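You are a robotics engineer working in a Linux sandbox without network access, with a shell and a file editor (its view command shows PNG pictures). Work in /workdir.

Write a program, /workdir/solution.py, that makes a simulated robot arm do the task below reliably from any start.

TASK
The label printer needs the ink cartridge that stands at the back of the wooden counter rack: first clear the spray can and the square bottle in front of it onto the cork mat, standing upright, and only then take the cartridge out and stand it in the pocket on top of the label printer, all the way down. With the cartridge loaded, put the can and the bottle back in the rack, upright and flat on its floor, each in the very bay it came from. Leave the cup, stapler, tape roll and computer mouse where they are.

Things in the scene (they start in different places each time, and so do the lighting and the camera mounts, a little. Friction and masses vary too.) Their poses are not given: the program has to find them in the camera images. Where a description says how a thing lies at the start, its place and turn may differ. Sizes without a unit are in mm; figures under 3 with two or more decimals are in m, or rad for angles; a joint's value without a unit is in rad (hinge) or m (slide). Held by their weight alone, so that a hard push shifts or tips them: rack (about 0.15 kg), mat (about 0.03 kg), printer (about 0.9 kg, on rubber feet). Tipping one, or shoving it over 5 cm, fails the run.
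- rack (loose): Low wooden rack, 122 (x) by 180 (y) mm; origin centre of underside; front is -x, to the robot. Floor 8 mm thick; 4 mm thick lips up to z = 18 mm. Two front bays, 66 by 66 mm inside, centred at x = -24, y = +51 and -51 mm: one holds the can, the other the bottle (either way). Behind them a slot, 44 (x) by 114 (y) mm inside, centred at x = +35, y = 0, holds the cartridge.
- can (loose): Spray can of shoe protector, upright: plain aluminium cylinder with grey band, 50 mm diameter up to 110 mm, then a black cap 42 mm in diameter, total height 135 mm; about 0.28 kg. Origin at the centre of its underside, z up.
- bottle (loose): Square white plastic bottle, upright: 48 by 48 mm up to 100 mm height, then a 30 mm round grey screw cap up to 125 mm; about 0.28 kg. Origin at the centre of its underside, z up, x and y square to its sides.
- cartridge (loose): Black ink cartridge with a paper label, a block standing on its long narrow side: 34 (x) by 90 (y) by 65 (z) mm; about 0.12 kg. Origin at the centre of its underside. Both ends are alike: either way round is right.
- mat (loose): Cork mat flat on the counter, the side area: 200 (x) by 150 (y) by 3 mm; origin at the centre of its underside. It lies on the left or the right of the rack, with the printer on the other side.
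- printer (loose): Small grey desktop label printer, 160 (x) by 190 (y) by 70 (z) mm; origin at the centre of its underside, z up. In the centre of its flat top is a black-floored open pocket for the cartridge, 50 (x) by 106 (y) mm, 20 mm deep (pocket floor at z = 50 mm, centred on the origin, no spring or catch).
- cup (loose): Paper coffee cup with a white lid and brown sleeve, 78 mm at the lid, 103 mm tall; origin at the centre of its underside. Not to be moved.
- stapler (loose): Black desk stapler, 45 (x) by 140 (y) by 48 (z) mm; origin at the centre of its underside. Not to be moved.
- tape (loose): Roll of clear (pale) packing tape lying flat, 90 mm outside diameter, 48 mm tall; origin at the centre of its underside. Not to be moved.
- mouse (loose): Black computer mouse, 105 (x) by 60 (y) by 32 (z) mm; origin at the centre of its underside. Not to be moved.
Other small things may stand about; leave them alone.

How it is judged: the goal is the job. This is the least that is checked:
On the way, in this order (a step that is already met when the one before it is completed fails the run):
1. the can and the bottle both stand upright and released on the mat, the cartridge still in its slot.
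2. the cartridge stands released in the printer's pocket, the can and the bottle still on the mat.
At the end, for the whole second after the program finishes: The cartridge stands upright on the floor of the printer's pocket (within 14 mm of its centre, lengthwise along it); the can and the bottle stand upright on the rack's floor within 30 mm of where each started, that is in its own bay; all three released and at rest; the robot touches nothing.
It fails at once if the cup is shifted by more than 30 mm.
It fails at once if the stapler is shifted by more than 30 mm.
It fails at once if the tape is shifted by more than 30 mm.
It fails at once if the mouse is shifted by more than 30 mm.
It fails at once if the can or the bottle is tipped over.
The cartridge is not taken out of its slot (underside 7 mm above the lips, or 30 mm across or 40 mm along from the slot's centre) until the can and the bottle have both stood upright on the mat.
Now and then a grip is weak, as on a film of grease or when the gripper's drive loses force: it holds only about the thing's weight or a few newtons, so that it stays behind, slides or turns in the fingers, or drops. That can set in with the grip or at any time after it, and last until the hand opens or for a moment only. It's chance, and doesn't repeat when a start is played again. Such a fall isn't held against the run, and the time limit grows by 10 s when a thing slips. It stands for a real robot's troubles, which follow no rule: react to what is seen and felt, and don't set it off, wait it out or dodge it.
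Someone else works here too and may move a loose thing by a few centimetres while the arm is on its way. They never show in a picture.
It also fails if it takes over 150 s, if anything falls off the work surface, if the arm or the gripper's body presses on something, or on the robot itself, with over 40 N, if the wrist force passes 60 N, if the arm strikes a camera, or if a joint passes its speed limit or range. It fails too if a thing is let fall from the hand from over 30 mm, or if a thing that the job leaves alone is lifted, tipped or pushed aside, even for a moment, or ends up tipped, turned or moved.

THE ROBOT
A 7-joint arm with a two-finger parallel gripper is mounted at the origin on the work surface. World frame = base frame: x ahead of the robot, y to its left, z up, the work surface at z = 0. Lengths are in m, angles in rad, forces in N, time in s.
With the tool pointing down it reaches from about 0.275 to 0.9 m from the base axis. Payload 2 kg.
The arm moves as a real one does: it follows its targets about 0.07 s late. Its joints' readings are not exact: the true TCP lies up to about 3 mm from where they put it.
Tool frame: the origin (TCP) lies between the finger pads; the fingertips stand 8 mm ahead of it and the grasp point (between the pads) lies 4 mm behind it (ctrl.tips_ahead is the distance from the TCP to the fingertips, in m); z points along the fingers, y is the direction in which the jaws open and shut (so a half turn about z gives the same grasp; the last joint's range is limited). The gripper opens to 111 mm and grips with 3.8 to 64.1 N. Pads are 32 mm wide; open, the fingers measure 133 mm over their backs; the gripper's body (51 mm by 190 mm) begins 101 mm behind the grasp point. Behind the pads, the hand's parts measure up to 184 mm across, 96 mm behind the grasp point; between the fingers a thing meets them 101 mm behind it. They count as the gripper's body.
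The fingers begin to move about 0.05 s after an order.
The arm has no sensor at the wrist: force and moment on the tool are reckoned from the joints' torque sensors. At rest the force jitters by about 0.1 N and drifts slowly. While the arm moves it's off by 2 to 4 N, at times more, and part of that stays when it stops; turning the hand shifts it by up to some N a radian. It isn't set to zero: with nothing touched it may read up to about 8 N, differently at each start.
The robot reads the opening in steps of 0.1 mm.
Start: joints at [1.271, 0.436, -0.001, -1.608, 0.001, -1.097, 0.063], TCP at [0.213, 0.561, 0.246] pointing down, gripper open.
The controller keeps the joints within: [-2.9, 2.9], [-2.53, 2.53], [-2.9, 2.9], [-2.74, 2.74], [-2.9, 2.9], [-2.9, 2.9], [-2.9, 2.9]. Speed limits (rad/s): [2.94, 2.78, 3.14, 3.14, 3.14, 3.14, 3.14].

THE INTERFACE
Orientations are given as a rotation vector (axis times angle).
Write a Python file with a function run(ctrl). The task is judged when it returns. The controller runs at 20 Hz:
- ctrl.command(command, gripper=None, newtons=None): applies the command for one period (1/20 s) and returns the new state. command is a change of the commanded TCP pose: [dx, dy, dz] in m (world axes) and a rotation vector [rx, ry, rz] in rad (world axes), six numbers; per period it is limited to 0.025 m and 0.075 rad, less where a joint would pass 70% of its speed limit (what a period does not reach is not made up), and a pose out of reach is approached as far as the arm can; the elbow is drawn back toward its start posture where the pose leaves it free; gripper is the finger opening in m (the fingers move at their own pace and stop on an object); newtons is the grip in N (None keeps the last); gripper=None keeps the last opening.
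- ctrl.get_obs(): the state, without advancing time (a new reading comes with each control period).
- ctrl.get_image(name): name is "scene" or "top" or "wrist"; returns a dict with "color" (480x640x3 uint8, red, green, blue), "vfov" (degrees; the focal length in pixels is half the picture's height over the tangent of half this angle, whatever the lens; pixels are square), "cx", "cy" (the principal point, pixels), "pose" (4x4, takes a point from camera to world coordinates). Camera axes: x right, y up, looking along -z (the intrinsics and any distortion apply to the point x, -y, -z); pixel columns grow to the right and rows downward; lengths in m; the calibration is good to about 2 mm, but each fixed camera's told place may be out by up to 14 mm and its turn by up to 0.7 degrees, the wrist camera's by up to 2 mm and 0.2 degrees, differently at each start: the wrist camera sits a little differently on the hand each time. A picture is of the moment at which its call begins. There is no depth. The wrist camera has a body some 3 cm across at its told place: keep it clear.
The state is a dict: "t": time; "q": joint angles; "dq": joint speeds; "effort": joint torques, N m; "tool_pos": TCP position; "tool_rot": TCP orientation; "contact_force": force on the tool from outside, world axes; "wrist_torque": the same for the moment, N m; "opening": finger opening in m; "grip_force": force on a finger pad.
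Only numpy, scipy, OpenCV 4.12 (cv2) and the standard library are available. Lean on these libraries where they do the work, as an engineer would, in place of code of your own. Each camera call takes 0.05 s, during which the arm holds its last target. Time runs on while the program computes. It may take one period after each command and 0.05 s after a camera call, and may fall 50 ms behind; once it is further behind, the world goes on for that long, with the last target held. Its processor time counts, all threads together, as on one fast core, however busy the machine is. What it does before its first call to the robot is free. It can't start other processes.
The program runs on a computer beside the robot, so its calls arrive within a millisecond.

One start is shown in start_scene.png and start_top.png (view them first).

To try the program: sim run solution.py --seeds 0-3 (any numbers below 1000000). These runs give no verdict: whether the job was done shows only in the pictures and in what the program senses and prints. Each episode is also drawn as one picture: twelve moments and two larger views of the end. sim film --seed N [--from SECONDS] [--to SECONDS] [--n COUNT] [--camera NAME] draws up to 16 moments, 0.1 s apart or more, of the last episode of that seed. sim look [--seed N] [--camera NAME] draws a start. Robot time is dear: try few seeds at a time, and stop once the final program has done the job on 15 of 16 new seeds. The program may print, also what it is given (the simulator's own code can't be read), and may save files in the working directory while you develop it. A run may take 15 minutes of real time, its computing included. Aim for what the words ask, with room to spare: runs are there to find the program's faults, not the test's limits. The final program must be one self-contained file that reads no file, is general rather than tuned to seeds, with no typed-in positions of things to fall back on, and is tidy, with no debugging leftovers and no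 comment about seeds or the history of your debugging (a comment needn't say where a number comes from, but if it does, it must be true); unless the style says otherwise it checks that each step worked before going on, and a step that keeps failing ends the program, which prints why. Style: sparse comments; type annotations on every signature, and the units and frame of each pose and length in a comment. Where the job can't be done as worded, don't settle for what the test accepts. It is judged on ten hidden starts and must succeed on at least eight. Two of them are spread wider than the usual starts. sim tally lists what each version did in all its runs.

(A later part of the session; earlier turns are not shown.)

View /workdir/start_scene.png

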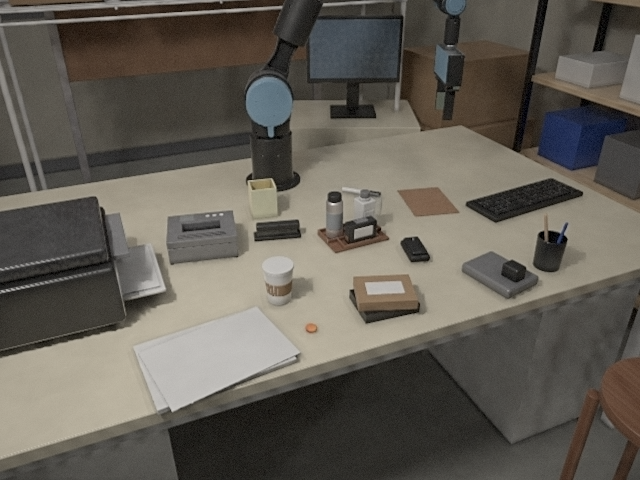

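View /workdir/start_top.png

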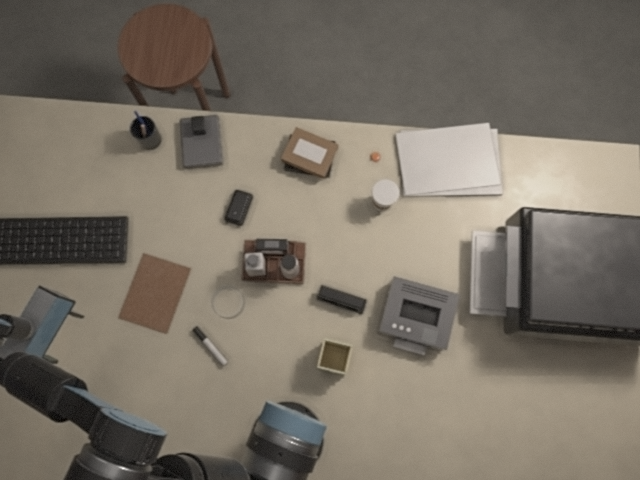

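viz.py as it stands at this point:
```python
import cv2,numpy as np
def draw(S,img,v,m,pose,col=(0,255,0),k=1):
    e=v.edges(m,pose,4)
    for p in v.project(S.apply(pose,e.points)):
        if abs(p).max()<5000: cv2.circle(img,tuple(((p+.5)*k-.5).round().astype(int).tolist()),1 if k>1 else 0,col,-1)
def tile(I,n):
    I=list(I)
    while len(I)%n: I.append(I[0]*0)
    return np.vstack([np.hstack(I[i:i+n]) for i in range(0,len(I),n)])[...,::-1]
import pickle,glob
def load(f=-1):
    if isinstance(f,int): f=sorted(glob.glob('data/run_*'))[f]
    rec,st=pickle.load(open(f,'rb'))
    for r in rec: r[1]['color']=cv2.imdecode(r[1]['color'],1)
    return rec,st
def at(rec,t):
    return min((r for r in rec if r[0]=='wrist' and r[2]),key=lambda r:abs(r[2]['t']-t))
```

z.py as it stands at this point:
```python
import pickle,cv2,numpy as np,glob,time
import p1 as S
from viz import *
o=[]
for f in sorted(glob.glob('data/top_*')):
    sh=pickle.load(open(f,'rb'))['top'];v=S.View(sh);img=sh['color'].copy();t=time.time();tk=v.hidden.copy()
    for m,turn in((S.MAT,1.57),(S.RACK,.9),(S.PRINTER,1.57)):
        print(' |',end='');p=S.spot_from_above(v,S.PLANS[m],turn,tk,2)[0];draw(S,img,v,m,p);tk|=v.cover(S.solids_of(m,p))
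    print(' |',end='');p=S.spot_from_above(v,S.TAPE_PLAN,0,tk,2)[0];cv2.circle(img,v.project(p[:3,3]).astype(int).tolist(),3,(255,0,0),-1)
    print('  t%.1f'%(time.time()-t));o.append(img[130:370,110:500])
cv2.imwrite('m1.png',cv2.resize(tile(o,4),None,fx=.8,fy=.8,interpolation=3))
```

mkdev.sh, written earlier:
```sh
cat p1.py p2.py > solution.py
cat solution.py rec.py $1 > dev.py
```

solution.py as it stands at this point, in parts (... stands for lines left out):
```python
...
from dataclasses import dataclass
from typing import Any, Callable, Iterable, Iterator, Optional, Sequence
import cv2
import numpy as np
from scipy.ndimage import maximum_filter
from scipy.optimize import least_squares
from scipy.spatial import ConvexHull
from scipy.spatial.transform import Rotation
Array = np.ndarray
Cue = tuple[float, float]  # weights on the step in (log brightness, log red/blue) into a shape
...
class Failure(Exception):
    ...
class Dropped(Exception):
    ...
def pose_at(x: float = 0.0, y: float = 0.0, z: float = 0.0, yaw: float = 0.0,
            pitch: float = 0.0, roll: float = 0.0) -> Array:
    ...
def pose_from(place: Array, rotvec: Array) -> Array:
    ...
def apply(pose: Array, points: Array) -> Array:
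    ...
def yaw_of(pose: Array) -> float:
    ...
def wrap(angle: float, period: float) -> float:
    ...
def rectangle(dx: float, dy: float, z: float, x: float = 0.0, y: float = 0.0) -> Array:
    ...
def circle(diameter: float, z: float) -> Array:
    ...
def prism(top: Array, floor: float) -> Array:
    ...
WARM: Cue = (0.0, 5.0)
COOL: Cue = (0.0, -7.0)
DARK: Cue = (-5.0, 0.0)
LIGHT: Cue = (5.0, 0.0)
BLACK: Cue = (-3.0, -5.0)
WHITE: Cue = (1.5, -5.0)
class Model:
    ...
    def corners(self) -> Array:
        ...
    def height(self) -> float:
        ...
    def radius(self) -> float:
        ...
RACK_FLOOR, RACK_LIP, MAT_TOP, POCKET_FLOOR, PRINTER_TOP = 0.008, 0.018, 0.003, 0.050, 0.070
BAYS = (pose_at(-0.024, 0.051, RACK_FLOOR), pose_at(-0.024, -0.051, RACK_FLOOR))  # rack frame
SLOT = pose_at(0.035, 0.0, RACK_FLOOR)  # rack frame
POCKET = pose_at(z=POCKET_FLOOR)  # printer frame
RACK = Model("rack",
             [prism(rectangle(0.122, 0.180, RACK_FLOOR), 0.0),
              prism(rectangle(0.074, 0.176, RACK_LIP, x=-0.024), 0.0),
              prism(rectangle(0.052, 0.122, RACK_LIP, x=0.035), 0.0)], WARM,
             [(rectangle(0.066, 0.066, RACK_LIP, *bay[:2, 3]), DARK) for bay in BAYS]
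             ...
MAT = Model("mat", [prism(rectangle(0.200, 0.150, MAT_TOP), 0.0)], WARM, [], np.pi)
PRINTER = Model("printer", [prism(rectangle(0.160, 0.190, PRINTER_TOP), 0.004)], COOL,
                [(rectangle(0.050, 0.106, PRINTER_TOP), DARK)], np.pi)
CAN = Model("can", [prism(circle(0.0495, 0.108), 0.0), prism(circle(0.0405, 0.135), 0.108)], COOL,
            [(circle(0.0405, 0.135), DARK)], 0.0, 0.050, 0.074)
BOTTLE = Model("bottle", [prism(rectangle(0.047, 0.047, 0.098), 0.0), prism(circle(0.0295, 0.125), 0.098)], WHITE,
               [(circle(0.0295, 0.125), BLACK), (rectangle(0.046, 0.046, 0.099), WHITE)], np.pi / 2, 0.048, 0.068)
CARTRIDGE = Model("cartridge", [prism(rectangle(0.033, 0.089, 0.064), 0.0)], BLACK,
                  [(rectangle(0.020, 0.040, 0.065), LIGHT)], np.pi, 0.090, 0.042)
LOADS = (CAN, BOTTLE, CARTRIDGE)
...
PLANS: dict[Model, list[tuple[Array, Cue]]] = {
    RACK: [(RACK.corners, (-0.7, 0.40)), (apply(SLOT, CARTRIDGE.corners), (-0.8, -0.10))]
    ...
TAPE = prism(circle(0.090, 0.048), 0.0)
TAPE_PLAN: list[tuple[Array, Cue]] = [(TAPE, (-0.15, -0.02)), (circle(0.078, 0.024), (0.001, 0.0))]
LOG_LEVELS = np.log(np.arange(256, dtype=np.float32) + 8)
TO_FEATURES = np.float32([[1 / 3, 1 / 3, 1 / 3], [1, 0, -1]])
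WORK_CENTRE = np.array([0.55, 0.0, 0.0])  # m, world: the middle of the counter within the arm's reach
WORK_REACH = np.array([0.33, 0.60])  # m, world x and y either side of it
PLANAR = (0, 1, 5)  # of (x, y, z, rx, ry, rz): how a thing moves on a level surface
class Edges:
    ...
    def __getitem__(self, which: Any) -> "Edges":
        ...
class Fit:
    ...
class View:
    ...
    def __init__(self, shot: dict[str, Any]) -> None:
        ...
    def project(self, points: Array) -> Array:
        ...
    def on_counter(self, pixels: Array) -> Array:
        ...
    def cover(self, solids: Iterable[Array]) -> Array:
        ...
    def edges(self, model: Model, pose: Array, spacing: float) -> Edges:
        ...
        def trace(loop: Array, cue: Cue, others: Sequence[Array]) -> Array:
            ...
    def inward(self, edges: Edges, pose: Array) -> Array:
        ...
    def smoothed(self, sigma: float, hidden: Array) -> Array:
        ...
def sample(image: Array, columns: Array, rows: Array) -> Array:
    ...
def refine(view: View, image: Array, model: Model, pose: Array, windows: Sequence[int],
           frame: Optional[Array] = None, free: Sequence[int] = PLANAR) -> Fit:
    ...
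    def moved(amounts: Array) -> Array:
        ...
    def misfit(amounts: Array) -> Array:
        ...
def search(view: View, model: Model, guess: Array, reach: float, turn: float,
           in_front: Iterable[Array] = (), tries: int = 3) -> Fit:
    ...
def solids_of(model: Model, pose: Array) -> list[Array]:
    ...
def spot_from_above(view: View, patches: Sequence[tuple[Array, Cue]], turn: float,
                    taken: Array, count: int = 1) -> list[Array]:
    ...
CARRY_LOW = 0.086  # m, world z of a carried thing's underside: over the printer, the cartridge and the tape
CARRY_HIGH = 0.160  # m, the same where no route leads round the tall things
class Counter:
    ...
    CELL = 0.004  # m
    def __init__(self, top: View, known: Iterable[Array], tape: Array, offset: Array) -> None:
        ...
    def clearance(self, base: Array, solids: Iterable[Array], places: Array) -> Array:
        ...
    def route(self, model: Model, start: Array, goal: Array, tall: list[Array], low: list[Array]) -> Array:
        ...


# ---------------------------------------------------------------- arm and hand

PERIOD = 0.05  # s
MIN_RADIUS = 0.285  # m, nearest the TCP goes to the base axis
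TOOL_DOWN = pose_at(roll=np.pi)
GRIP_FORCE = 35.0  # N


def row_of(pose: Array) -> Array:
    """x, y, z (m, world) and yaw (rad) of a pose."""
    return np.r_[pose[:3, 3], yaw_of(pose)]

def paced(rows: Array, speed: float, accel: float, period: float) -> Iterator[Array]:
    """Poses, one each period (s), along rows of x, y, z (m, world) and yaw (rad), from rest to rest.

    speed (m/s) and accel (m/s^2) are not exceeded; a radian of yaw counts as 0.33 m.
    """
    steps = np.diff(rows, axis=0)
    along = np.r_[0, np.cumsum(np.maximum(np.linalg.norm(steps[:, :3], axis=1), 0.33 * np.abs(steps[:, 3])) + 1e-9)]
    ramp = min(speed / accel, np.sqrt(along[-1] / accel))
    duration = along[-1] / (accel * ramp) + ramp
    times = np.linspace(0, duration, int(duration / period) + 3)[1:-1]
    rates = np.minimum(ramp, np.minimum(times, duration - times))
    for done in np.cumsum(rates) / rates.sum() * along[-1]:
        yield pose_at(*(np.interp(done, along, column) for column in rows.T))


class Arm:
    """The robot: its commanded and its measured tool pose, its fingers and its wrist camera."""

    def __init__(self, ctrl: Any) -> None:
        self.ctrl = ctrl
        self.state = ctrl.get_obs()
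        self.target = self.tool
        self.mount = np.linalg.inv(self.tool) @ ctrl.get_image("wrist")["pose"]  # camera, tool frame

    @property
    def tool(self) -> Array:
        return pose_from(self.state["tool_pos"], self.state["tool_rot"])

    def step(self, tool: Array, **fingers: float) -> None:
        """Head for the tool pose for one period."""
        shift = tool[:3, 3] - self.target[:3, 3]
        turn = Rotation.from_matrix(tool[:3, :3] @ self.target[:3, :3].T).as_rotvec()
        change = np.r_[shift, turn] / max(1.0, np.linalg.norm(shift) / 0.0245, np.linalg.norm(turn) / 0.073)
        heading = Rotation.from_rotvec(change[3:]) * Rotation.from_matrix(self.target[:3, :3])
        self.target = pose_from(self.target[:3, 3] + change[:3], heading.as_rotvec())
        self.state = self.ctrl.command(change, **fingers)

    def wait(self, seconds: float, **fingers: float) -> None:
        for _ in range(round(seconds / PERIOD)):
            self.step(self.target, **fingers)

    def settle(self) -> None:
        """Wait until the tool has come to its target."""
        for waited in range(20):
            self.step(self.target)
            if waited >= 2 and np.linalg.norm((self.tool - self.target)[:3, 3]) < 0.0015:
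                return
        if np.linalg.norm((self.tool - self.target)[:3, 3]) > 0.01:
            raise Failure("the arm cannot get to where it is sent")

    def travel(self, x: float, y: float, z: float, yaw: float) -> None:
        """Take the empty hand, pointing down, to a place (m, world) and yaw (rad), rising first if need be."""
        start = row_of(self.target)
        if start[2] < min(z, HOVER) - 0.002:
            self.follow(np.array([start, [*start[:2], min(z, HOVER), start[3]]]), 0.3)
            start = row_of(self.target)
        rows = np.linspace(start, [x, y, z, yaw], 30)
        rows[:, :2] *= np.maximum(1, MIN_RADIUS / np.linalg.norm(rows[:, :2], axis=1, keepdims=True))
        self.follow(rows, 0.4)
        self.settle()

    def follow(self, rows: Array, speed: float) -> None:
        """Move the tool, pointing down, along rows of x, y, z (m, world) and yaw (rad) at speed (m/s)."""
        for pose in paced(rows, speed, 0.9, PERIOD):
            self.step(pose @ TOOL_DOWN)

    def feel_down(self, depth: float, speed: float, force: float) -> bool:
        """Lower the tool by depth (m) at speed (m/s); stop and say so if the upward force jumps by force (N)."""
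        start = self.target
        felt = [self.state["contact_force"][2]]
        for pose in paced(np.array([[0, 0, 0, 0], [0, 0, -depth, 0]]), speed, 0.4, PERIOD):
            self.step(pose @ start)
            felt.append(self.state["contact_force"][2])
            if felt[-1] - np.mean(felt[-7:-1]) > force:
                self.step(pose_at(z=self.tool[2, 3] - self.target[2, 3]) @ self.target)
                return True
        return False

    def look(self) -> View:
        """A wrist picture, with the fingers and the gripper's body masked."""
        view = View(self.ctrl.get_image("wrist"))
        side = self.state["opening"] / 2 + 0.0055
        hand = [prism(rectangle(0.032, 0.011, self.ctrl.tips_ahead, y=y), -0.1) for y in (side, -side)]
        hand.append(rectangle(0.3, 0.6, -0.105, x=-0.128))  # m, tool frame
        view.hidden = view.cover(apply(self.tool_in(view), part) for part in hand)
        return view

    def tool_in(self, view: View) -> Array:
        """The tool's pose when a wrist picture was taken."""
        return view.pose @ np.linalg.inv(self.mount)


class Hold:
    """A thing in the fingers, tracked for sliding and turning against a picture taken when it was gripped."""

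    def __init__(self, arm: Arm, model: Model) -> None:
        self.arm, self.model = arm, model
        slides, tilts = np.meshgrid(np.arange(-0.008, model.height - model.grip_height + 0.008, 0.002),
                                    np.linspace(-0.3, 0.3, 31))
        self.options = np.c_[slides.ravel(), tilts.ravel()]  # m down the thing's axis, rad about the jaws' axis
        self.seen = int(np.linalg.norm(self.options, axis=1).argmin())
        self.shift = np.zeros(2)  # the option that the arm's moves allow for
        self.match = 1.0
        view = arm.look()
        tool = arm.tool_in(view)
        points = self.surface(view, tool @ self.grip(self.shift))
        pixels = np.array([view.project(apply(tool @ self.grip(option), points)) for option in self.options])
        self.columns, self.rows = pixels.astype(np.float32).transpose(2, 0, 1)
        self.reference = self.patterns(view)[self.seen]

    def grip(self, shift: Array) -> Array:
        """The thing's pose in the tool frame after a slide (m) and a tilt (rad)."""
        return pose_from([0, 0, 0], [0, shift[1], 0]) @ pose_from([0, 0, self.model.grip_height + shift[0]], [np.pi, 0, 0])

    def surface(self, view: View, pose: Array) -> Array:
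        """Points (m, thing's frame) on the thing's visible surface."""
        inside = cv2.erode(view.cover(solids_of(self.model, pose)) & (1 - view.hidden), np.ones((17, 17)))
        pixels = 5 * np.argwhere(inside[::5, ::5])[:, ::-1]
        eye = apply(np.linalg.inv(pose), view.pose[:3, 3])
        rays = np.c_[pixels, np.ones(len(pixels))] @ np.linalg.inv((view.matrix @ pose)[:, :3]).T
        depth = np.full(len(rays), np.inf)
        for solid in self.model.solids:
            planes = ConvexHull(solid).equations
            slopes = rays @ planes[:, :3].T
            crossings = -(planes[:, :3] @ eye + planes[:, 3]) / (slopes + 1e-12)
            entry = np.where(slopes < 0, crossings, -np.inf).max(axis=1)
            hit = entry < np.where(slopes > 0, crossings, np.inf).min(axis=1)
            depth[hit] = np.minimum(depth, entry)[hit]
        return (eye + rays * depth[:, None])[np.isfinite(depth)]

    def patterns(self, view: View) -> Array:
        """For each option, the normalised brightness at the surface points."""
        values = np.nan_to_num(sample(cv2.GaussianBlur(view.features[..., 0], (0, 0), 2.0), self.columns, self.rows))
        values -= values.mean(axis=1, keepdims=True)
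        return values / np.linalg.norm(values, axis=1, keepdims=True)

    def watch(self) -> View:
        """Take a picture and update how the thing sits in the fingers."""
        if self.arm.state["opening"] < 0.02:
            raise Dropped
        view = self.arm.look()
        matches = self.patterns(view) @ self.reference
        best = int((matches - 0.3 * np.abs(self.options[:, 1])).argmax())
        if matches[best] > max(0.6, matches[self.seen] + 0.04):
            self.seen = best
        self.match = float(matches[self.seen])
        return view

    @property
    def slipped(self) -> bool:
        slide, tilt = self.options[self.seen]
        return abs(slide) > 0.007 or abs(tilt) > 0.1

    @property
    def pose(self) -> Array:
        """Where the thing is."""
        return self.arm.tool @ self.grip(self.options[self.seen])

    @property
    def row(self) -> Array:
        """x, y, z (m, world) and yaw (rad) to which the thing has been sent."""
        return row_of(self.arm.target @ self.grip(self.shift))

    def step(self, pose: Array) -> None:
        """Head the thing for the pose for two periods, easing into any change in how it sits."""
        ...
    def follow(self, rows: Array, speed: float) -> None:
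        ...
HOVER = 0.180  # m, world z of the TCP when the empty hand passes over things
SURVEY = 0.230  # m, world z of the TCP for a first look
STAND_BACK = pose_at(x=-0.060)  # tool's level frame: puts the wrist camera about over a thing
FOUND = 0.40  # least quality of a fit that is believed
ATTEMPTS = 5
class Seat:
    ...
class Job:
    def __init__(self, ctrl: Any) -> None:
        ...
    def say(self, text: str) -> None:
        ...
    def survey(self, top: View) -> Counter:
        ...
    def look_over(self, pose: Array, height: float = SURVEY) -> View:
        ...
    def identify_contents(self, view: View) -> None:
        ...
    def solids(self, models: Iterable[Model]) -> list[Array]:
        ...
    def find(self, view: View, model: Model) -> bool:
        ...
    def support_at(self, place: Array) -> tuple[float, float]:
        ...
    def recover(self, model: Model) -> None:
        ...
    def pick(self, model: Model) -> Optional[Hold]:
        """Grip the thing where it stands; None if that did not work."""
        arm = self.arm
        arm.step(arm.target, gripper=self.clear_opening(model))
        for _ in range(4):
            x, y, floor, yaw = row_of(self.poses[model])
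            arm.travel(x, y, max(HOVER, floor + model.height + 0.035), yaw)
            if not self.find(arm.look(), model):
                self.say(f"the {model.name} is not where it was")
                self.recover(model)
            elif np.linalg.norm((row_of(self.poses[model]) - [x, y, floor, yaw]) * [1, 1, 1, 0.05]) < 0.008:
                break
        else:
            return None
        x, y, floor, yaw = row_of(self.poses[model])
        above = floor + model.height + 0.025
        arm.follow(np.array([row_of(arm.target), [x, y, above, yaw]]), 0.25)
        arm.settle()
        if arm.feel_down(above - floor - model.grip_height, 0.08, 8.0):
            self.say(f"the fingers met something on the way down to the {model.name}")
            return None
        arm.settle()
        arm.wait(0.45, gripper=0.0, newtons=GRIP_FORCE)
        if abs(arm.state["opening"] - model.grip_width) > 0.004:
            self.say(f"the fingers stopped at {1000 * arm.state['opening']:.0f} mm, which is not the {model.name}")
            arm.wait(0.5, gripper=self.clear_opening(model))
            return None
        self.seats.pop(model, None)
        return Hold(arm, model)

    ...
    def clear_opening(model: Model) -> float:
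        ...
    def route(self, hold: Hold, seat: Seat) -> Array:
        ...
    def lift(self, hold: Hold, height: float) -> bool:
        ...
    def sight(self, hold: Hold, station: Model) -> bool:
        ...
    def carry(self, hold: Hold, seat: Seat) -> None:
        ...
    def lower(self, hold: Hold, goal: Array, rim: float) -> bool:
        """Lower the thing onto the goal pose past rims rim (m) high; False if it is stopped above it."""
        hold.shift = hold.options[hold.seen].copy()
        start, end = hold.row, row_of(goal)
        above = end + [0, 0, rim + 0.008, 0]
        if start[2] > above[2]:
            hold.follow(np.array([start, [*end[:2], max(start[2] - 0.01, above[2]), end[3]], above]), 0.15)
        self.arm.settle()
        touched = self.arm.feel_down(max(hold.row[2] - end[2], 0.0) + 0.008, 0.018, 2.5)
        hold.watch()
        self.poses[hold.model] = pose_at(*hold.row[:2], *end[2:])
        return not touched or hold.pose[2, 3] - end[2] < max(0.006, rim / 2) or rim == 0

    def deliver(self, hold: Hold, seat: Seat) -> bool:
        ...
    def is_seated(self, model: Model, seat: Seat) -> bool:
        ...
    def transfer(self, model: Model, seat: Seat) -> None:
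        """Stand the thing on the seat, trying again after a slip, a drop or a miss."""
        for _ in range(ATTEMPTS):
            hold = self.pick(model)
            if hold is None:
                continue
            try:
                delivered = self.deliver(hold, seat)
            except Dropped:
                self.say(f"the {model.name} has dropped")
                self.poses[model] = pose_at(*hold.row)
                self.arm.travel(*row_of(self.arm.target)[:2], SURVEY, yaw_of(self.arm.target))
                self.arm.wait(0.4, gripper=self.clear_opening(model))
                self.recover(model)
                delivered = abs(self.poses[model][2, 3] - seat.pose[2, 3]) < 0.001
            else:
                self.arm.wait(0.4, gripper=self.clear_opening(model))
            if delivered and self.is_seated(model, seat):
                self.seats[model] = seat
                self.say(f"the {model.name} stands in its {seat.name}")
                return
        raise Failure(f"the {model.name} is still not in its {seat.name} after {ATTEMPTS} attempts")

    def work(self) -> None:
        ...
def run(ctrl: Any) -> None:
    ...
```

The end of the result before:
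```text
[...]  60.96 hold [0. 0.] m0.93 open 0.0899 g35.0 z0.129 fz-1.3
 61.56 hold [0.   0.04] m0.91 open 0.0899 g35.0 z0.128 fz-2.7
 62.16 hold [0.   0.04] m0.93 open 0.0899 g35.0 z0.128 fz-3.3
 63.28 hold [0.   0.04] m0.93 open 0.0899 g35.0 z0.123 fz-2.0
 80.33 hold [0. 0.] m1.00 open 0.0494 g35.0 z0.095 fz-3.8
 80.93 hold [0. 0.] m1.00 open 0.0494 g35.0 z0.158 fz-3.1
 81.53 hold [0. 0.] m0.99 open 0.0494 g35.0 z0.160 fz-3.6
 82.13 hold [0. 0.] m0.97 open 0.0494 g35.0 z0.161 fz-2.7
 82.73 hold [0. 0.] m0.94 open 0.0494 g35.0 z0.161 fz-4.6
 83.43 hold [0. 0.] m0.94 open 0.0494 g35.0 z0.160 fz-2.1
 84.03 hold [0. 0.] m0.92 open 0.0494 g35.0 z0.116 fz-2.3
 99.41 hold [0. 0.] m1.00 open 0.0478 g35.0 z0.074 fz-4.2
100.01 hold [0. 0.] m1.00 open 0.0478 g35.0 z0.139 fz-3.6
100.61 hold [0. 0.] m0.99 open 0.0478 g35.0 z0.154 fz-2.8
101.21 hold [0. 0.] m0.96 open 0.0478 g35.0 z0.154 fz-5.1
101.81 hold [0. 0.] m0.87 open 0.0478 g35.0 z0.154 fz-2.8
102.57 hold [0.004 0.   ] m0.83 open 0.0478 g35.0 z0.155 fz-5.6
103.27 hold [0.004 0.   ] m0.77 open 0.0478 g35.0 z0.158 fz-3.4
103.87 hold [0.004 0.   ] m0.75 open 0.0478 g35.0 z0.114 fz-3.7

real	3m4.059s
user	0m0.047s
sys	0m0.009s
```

```bash
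cd /workdir; cat > z.py <<'E'
import solution as S
from viz import *
np.set_printoptions(precision=3,suppress=True,linewidth=200)
rec,(st,R)=load()
for a,b in((26.6,27.9),(46,47)):
  for o in st:
    if a<o['t']<b: print('%.2f %.4f %.1f'%(o['t'],o['tool_pos'][2],o['contact_force'][2]),end=' | ')
  print()
class C:
    tips_ahead=.008
    def get_obs(s): return s.r[2] or st[0]
    def get_image(s,n): return s.r[1]
c=C();c.r=rec[0];arm=S.Arm(c)
def seqs():
    cur=[]
    for r in rec:
        if r[2] and r[2]['grip_force']>20: cur.append(r)
        elif cur: yield cur;cur=[]
def mk(s1,s2,k):
    def patterns(self,view):
        L=view.features[...,0];d=cv2.GaussianBlur(L,(0,0),s1)
        if s2: d=np.tanh((d-cv2.GaussianBlur(L,(0,0),s2))/k)
        v=np.nan_to_num(S.sample(d,self.columns,self.rows));v-=v.mean(1,keepdims=True);return v/np.linalg.norm(v,axis=1,keepdims=True)
    return patterns
for par in((2,0,0),(1.5,4,.03),(2,5,.05),(1.5,3,.02),(2,4,1)):
  S.Hold.patterns=mk(*par);print(par)
  for q in seqs():
    w=q[0][2]['opening'];m=S.CARTRIDGE if w>.07 else S.CAN if w>.0486 else S.BOTTLE
    c.r=q[0];arm.state=q[0][2];h=S.Hold(arm,m);M=[];B=[];G=[]
    far=(abs(h.options[:,0])>.007)|(abs(h.options[:,1])>.07)
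    for r in q:
        mt=h.patterns(S.View(r[1]))@h.reference;M.append(mt[h.seen]);B.append(h.options[(mt-.3*abs(h.options[:,1])).argmax()]);G.append(mt[far].max()-mt[h.seen])
    print('  ',m.name,len(h.reference),'min %.2f  rival %.2f'%(min(M),max(G)),np.abs(B).max(0))
cv2.imwrite('m1.png',tile([at(rec,t)[1]['color'][200:400,200:440] for t in (22.5,23.7,24.3,25.5,40.6,42,43.1,45,59.3,60.4,62,65.3,99.1,101,102.6,105)],4))
E
OMP_NUM_THREADS=1 python3 z.py
```

View /workdir/m1.png

```text
26.64 0.0770 -3.3 | 26.74 0.0747 -3.0 | 26.84 0.0748 -2.5 | 26.89 0.0750 -2.4 | 26.94 0.0752 -2.7 | 26.99 0.0753 -2.6 | 27.04 0.0753 -2.7 | 27.09 0.0749 -2.5 | 27.14 0.0742 -2.7 | 27.19 0.0732 -2.9 | 27.24 0.0720 -2.8 | 27.29 0.0710 32.8 | 27.34 0.0710 43.2 | 27.44 0.0711 1.4 | 27.49 0.0711 -0.1 | 27.54 0.0710 -0.2 | 27.59 0.0710 -0.3 | 27.64 0.0710 -0.3 | 27.69 0.0710 -0.3 | 27.74 0.0710 -0.4 | 27.79 0.0710 -0.3 | 27.84 0.0710 -0.7 | 27.89 0.0714 -1.1 | 
46.01 0.0850 -3.0 | 46.06 0.0852 -2.8 | 46.11 0.0851 -3.0 | 46.16 0.0848 -2.7 | 46.21 0.0843 -2.6 | 46.26 0.0833 -2.4 | 46.31 0.0822 -2.2 | 46.36 0.0811 -2.7 | 46.41 0.0799 -2.8 | 46.46 0.0789 -3.0 | 46.51 0.0779 -3.1 | 46.56 0.0770 0.2 | 46.61 0.0769 24.6 | 46.71 0.0770 4.0 | 46.76 0.0770 -0.7 | 46.81 0.0770 -0.7 | 46.86 0.0769 -0.7 | 46.91 0.0769 -0.8 | 46.96 0.0768 -0.7 | 
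(2, 0, 0)
   bottle 345 min 0.40  rival 0.12 [0.006 0.1  ]
   can 346 min 0.82  rival 0.03 [0.004 0.   ]
   cartridge 471 min 0.86  rival 0.05 [0.002 0.04 ]
   can 346 min 0.88  rival 0.02 [0.002 0.   ]
   bottle 345 min 0.68  rival 0.15 [0.016 0.12 ]
(1.5, 4, 0.03)
   bottle 345 min 0.46  rival -0.05 [0.002 0.02 ]
   can 346 min 0.17  rival 0.15 [0.018 0.16 ]
   cartridge 471 min 0.83  rival -0.02 [0.002 0.02 ]
   can 346 min 0.40  rival -0.06 [0.002 0.02 ]
   bottle 345 min 0.53  rival -0.05 [0.002 0.02 ]
(2, 5, 0.05)
   bottle 345 min 0.48  rival 0.00 [0.006 0.06 ]
   can 346 min 0.22  rival 0.19 [0.02 0.18]
   cartridge 471 min 0.79  rival 0.01 [0.004 0.04 ]
   can 346 min 0.43  rival -0.03 [0.002 0.02 ]
   bottle 345 min 0.50  rival -0.00 [0.006 0.06 ]
(1.5, 3, 0.02)
   bottle 345 min 0.51  rival -0.09 [0.002 0.02 ]
   can 346 min 0.12  rival 0.12 [0.02 0.2 ]
   cartridge 471 min 0.85  rival -0.02 [0.002 0.02 ]
   can 346 min 0.37  rival -0.06 [0.002 0.02 ]
   bottle 345 min 0.53  rival -0.11 [0. 0.]
(2, 4, 1)
   bottle 345 min 0.63  rival -0.08 [0.004 0.04 ]
   can 346 min 0.19  rival 0.14 [0.008 0.16 ]
   cartridge 471 min 0.81  rival -0.01 [0. 0.]
   can 346 min 0.48  rival -0.09 [0. 0.]
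   bottle 345 min 0.73  rival -0.12 [0. 0.]
```

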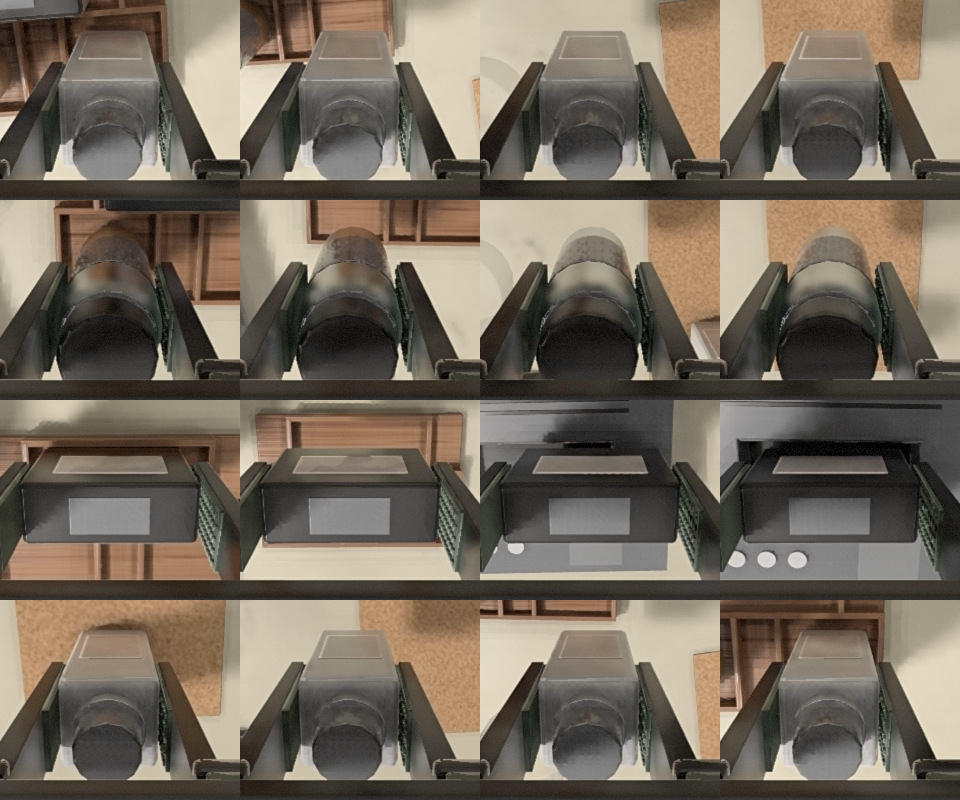

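```bash
cd /workdir; python3 - <<'E'
s=open('z.py').read()
s=s[:s.index('def mk(')].replace("for a,b in((26.6,27.9),(46,47)):","for a,b in ():")+'''
def mk(w):
    def patterns(self,view):
        L=view.features[...,0];d=cv2.GaussianBlur(L,(0,0),1.5)
        band=d-cv2.GaussianBlur(L,(0,0),3.5)
        e=np.abs(L-d);e=cv2.GaussianBlur(np.sqrt(e),(0,0),1.5)
        v=np.nan_to_num(S.sample(cv2.merge([d,np.tanh(band/.05),e]),self.columns,self.rows));v-=v.mean(1,keepdims=True);v/=np.linalg.norm(v,axis=1,keepdims=True)
        return (v*np.sqrt(np.array(w)/sum(w))).reshape(len(v),-1)
    return patterns
for par,roll in(((0,0,1),0),((1,1,0),0),((1,1,1),0),((1,1,2),0),((1,1,1),.5),((1,1,0),.5)):
  S.Hold.patterns=mk(par);print(par,roll)
  for q in seqs():
    w=q[0][2]['opening'];m=S.CARTRIDGE if w>.07 else S.CAN if w>.0486 else S.BOTTLE
    c.r=q[0];arm.state=q[0][2];h=S.Hold(arm,m);M=[];B=[];G=[];rr=h.reference.copy()
    far=(abs(h.options[:,0])>.007)|(abs(h.options[:,1])>.07)
    for r in q:
        P=h.patterns(S.View(r[1]));mt=P@((1-roll)*h.reference+roll*rr);rr+=.3*(P[h.seen]-rr);M.append(mt[h.seen]);B.append(h.options[(mt-.3*abs(h.options[:,1])).argmax()]);G.append(mt[far].max()-mt[h.seen])
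    print('  ',m.name,'min %.2f  rival %.2f'%(min(M),max(G)),np.abs(B).max(0))
'''
open('z.py','w').write(s)
E
OMP_NUM_THREADS=1 python3 z.py
```

```text
(0, 0, 1) 0
   bottle min 0.78  rival -0.07 [0. 0.]
   can min 0.74  rival 0.01 [0.004 0.02 ]
   cartridge min 0.90  rival -0.09 [0. 0.]
   can min 0.81  rival -0.04 [0. 0.]
   bottle min 0.81  rival -0.10 [0. 0.]
(1, 1, 0) 0
   bottle min 0.51  rival -0.08 [0.002 0.02 ]
   can min 0.49  rival 0.04 [0.006 0.04 ]
   cartridge min 0.87  rival -0.04 [0. 0.]
   can min 0.66  rival -0.04 [0. 0.]
   bottle min 0.66  rival -0.07 [0.002 0.02 ]
(1, 1, 1) 0
   bottle min 0.61  rival -0.10 [0. 0.]
   can min 0.59  rival 0.00 [0.006 0.04 ]
   cartridge min 0.89  rival -0.09 [0. 0.]
   can min 0.71  rival -0.04 [0. 0.]
   bottle min 0.72  rival -0.09 [0. 0.]
(1, 1, 2) 0
   bottle min 0.66  rival -0.10 [0. 0.]
   can min 0.62  rival -0.00 [0.006 0.04 ]
   cartridge min 0.89  rival -0.10 [0. 0.]
   can min 0.74  rival -0.04 [0. 0.]
   bottle min 0.74  rival -0.09 [0. 0.]
(1, 1, 1) 0.5
   bottle min 0.77  rival -0.11 [0. 0.]
   can min 0.74  rival -0.03 [0. 0.]
   cartridge min 0.91  rival -0.06 [0. 0.]
   can min 0.78  rival -0.04 [0. 0.]
   bottle min 0.82  rival -0.11 [0. 0.]
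(1, 1, 0) 0.5
   bottle min 0.72  rival -0.08 [0. 0.]
   can min 0.68  rival -0.03 [0. 0.]
   cartridge min 0.90  rival -0.05 [0. 0.]
   can min 0.74  rival -0.04 [0. 0.]
   bottle min 0.79  rival -0.11 [0. 0.]
```

```bash
cd /workdir; python3 - <<'E'
s=open('p2.py').read()
def R(a,b,n=1):
    global s
    assert s.count(a)>=1,a
    s=s.replace(a,b)
R('''    def step(self, tool: Array''','''    @property
    def row(self) -> Array:
        """x, y, z (m, world) and yaw (rad) to which the tool has been sent."""
        return row_of(self.target @ TOOL_DOWN)

    def step(self, tool: Array''')
R("row_of(self.target)","self.row");R("row_of(arm.target)","arm.row")
R("*row_of(self.arm.target)[:2], SURVEY, yaw_of(self.arm.target))","*self.arm.row[:2], SURVEY, self.arm.row[3])")
R("GRIP_FORCE = 35.0","GRIP_FORCE = 20.0")
R("self.step(pose_at(z=self.tool[2, 3] - self.target[2, 3]) @ self.target)","self.step(pose_at(z=self.tool[2, 3] - self.target[2, 3] + 0.0007) @ self.target)")
R('''        self.reference = self.patterns(view)[self.seen]
''','''        self.first = self.recent = self.patterns(view)[self.seen]
''')
R('''the normalised brightness at the surface points."""
        values = np.nan_to_num(sample(cv2.GaussianBlur(view.features[..., 0], (0, 0), 2.0), self.columns, self.rows))
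        values -= values.mean(axis=1, keepdims=True)
        return values / np.linalg.norm(values, axis=1, keepdims=True)
''','''a unit vector of the brightness and the sharp detail at the surface points."""
        brightness = cv2.GaussianBlur(view.features[..., 0], (0, 0), 1.5)
        detail = cv2.GaussianBlur(np.sqrt(np.abs(view.features[..., 0] - brightness)), (0, 0), 1.5)
        parts = []
        for image, weight in ((brightness, 0.3), (detail, 0.7)):
            values = np.nan_to_num(sample(image, self.columns, self.rows))
            values -= values.mean(axis=1, keepdims=True)
            parts.append(values * (weight ** 0.5 / np.linalg.norm(values, axis=1, keepdims=True)))
        return np.hstack(parts)
''')
R('''        matches = self.patterns(view) @ self.reference
''','''        patterns = self.patterns(view)
        matches = patterns @ (self.first + self.recent) / 2
''')
R('''max(0.6, matches[self.seen] + 0.04):
            self.seen = best
        self.match = float(matches[self.seen])
''','''max(0.45, matches[self.seen] + 0.04):
            self.seen = best
        self.match = float(matches[self.seen])
        if self.match > 0.45:
            self.recent = 0.7 * self.recent + 0.3 * patterns[self.seen]  # follows the changing reflections
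''')
R("above = end + [0, 0, rim + 0.008, 0]","above = end + [0, 0, rim + (0.020 if hold.slipped or hold.match < 0.6 else 0.008), 0]")
R("+ 0.008, 0.018, 2.5)","+ 0.008, 0.013, 2.0)")
R("above]), 0.15)","above]), 0.12)")
open('p2.py','w').write(s)
E
cat > inj.py <<'E'
PLAN = {}
import os
def _mk(plan):
    S = dict(n=0, k=0, held=False)
    def hook(c, k):
        o = ST[-1] if ST else None
        if k.get('newtons'): 
            if not S['held']: S['n'] += 1
            S['held'], S['k'] = True, 0
        elif k.get('gripper'): S['held'] = False
        elif S['held']:
            S['k'] += 1
            if S['n'] in plan:
                at, n = plan[S['n']]
                if S['k'] == at:
                    print('INJECT', o['t'], o['tool_pos'].round(3), n); k = dict(gripper=o['opening'] + 0.0012)
                    if n == 1:
                        S['re'] = True
                elif S['k'] == at + n: k = dict(gripper=0.0)
        return c, k
    return hook
E
sh mkdev.sh; time sim run dev.py --seeds 20,24,2,7 2>&1
```

```text
seed 20: ran (78.77 s, 6.02 s of it while the program computed)
  peaks (forces smoothed over 0.04 s; joint_speed as a share of its limit): {'wrist_N': 21.81, 'joint_speed': 0.46}; upsets: ['mat was moved 26 mm at 3.3 s']
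  printed:
    REC data/run_1799223279411
      20.1 s  the can stands in its place on the mat
      34.1 s  the bottle stands in its place on the mat
      47.8 s  the cartridge stands in its pocket
      62.3 s  the bottle stands in its bay
      77.0 s  the can stands in its bay
      77.0 s  done
seed 24: ran (71.73 s, 5.08 s of it while the program computed)
  peaks (forces smoothed over 0.04 s; joint_speed as a share of its limit): {'wrist_N': 22.3, 'joint_speed': 0.34}; upsets: ['mat was moved 35 mm at 2.8 s']
  printed:
    REC data/run_1799223279414
      18.4 s  the bottle stands in its place on the mat
      30.7 s  the can stands in its place on the mat
      43.8 s  the cartridge stands in its pocket
      56.8 s  the can stands in its bay
      69.6 s  the bottle stands in its bay
      69.6 s  done
seed 2: ran (70.17 s, 5.47 s of it while the program computed)
  peaks (forces smoothed over 0.04 s; joint_speed as a share of its limit): {'wrist_N': 25.3, 'joint_speed': 0.31}; upsets: ['mat was moved 19 mm at 13.4 s']
  printed:
    REC data/run_1799223279476
      19.4 s  the bottle stands in its place on the mat
      31.3 s  the can stands in its place on the mat
      43.6 s  the cartridge stands in its pocket
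      55.8 s  the can stands in its bay
      68.3 s  the bottle stands in its bay
      68.3 s  done
seed 7: ran (73.57 s, 6.67 s of it while the program computed)
  peaks (forces smoothed over 0.04 s; joint_speed as a share of its limit): {'wrist_N': 18.08, 'joint_speed': 0.33}
  printed:
    REC data/run_1799223279604
      20.8 s  the bottle stands in its place on the mat
      33.5 s  the can stands in its place on the mat
      45.4 s  the cartridge stands in its pocket
      58.6 s  the can stands in its bay
      71.7 s  the bottle stands in its bay
      71.7 s  done
seed 2 drawn, picture: /workdir/pics/film_31_2.png
seed 7 drawn, picture: /workdir/pics/film_31_7.png
seed 20 drawn, picture: /workdir/pics/film_31_20.png
seed 24 drawn, picture: /workdir/pics/film_31_24.png
4 run

real	4m9.956s
user	0m0.025s
sys	0m0.017s
```

View /workdir/pics/film_31_24.png

```bash
cd /workdir; cat > rep.py <<'E'
import sys,glob,re,pickle,numpy as np,cv2
n=int(sys.argv[1]);o=[]
for f in sorted(glob.glob('data/log_*'))[-n:]:
    L=open(f).read().splitlines();q={}
    best={}
    for l in L:
        p=l.split()
        if p[1]=='fit': k=(p[0],p[2]);best[k]=max(best.get(k,0),float(p[4][1:]))
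    for (t,m),v in best.items(): q[m]=min(q.get(m,1),v)
    H=[(np.array(re.search(r'\[(.*)\]',l)[1].split(),float),float(re.search(r' m(\S+)',l)[1])) for l in L if ' hold ' in l]
    print(f[-10:-4],q,'| hold',np.abs([h[0] for h in H]).max(0),min(h[1] for h in H),'| high',sum('z0.160' in l and 'route' in l for l in L),'| left',[l.split()[4]+l.split()[2][0] for l in L if 'feel' in l and (l.split()[2]=='True' or abs(float(l.split()[4]))>3)])
    rec,(st,R)=pickle.load(open(f.replace('log_','run_')[:-3]+'pkl','rb'))
    cl,org,tape,_=R[0];sh=[r for r in rec if r[0]=='top'][0][1];sh['color']=cv2.imdecode(sh['color'],1)
    import solution as S
    v=S.View(sh);X=np.indices(cl.shape).transpose(1,2,0)*.004+org;uv=v.project(np.dstack([X,X[...,0]*0])).astype('f4')
    im=cv2.remap(sh['color'],uv[...,0],uv[...,1],1);im[cl>0,2]=255
    for r in R: cv2.polylines(im,[((r[3][:,:2]-org)/.004)[:,::-1].astype('i4')],False,(0,255,0))
    cv2.polylines(im,[((tape[:32,:2]-org)/.004)[:,::-1].astype('i4')],True,(255,0,0));o.append(im[::-1,::-1])
from viz import tile
cv2.imwrite('m1.png',tile(o,4 if n>4 else 2))
E
python3 rep.py 4
```

View /workdir/m1.png

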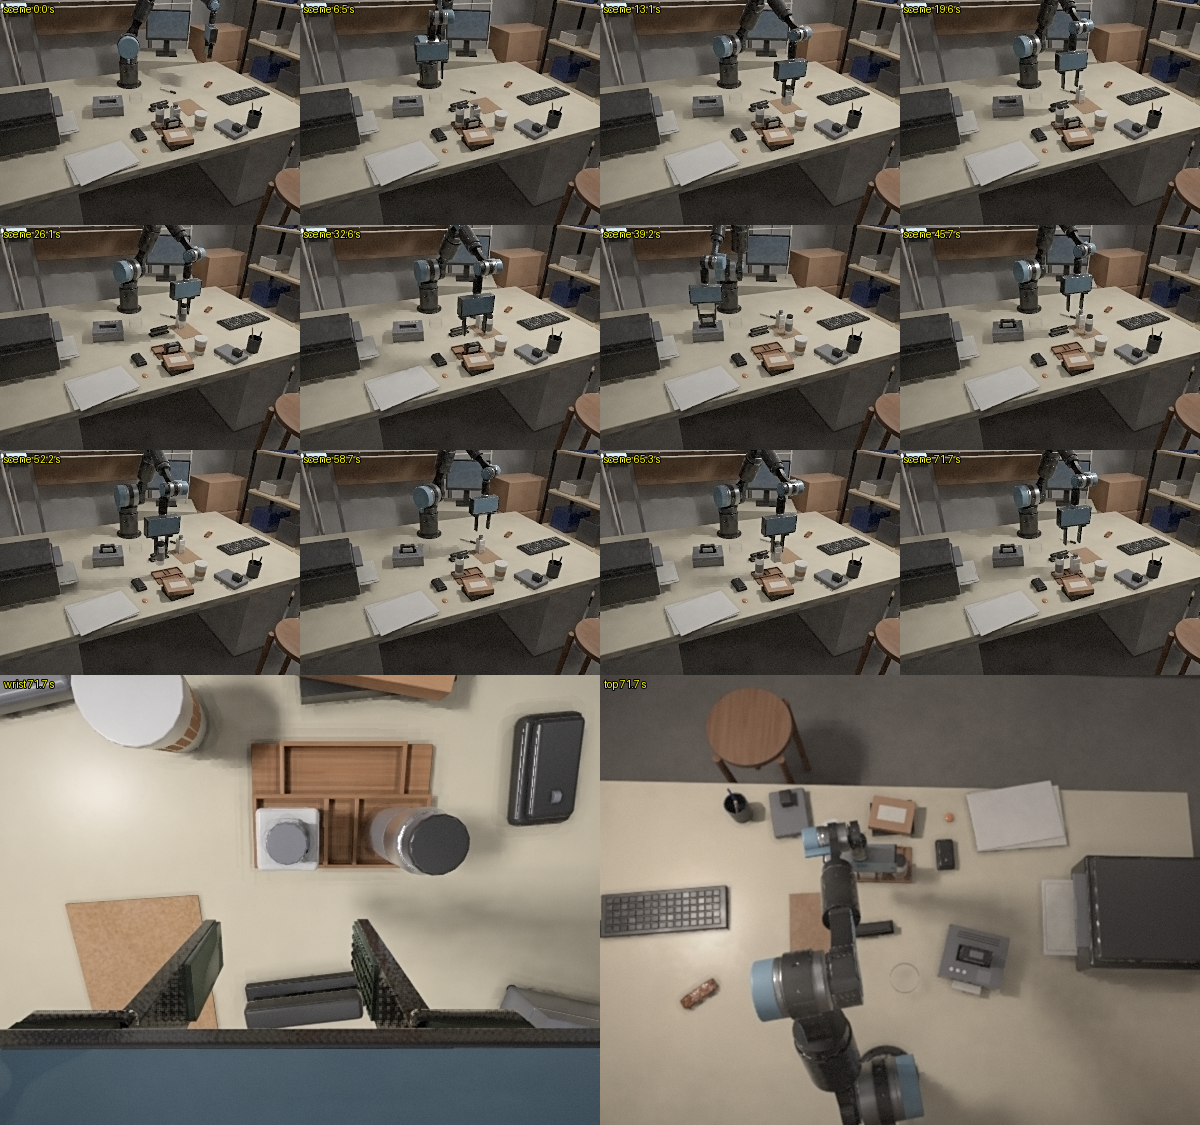

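```text
279411 {'mat': 0.82, 'printer': 0.63, 'rack': 0.68, 'can': 0.46, 'bottle': 0.49, 'cartridge': 0.62} | hold [0. 0.] 0.73 | high 0 | left ['8.1T', '8.1T', '8.4T', '8.0T', '8.2T']
279414 {'mat': 0.97, 'printer': 0.7, 'rack': 0.64, 'can': 0.65, 'bottle': 0.63, 'cartridge': 0.67} | hold [0.002 0.04 ] 0.86 | high 0 | left ['7.8T', '7.9T', '8.0T', '7.7T', '8.0T']
279476 {'mat': 0.99, 'printer': 0.7, 'rack': 0.61, 'can': 0.68, 'bottle': 0.59, 'cartridge': 0.65} | hold [0. 0.] 0.84 | high 0 | left ['7.8T', '7.9T', '8.0T', '7.8T', '8.2T']
279604 {'mat': 0.97, 'printer': 0.75, 'rack': 0.62, 'can': 0.63, 'bottle': 0.59, 'cartridge': 0.66} | hold [0. 0.] 0.89 | high 0 | left ['8.0T', '8.0T', '8.2T', '7.8T', '8.1T']
```

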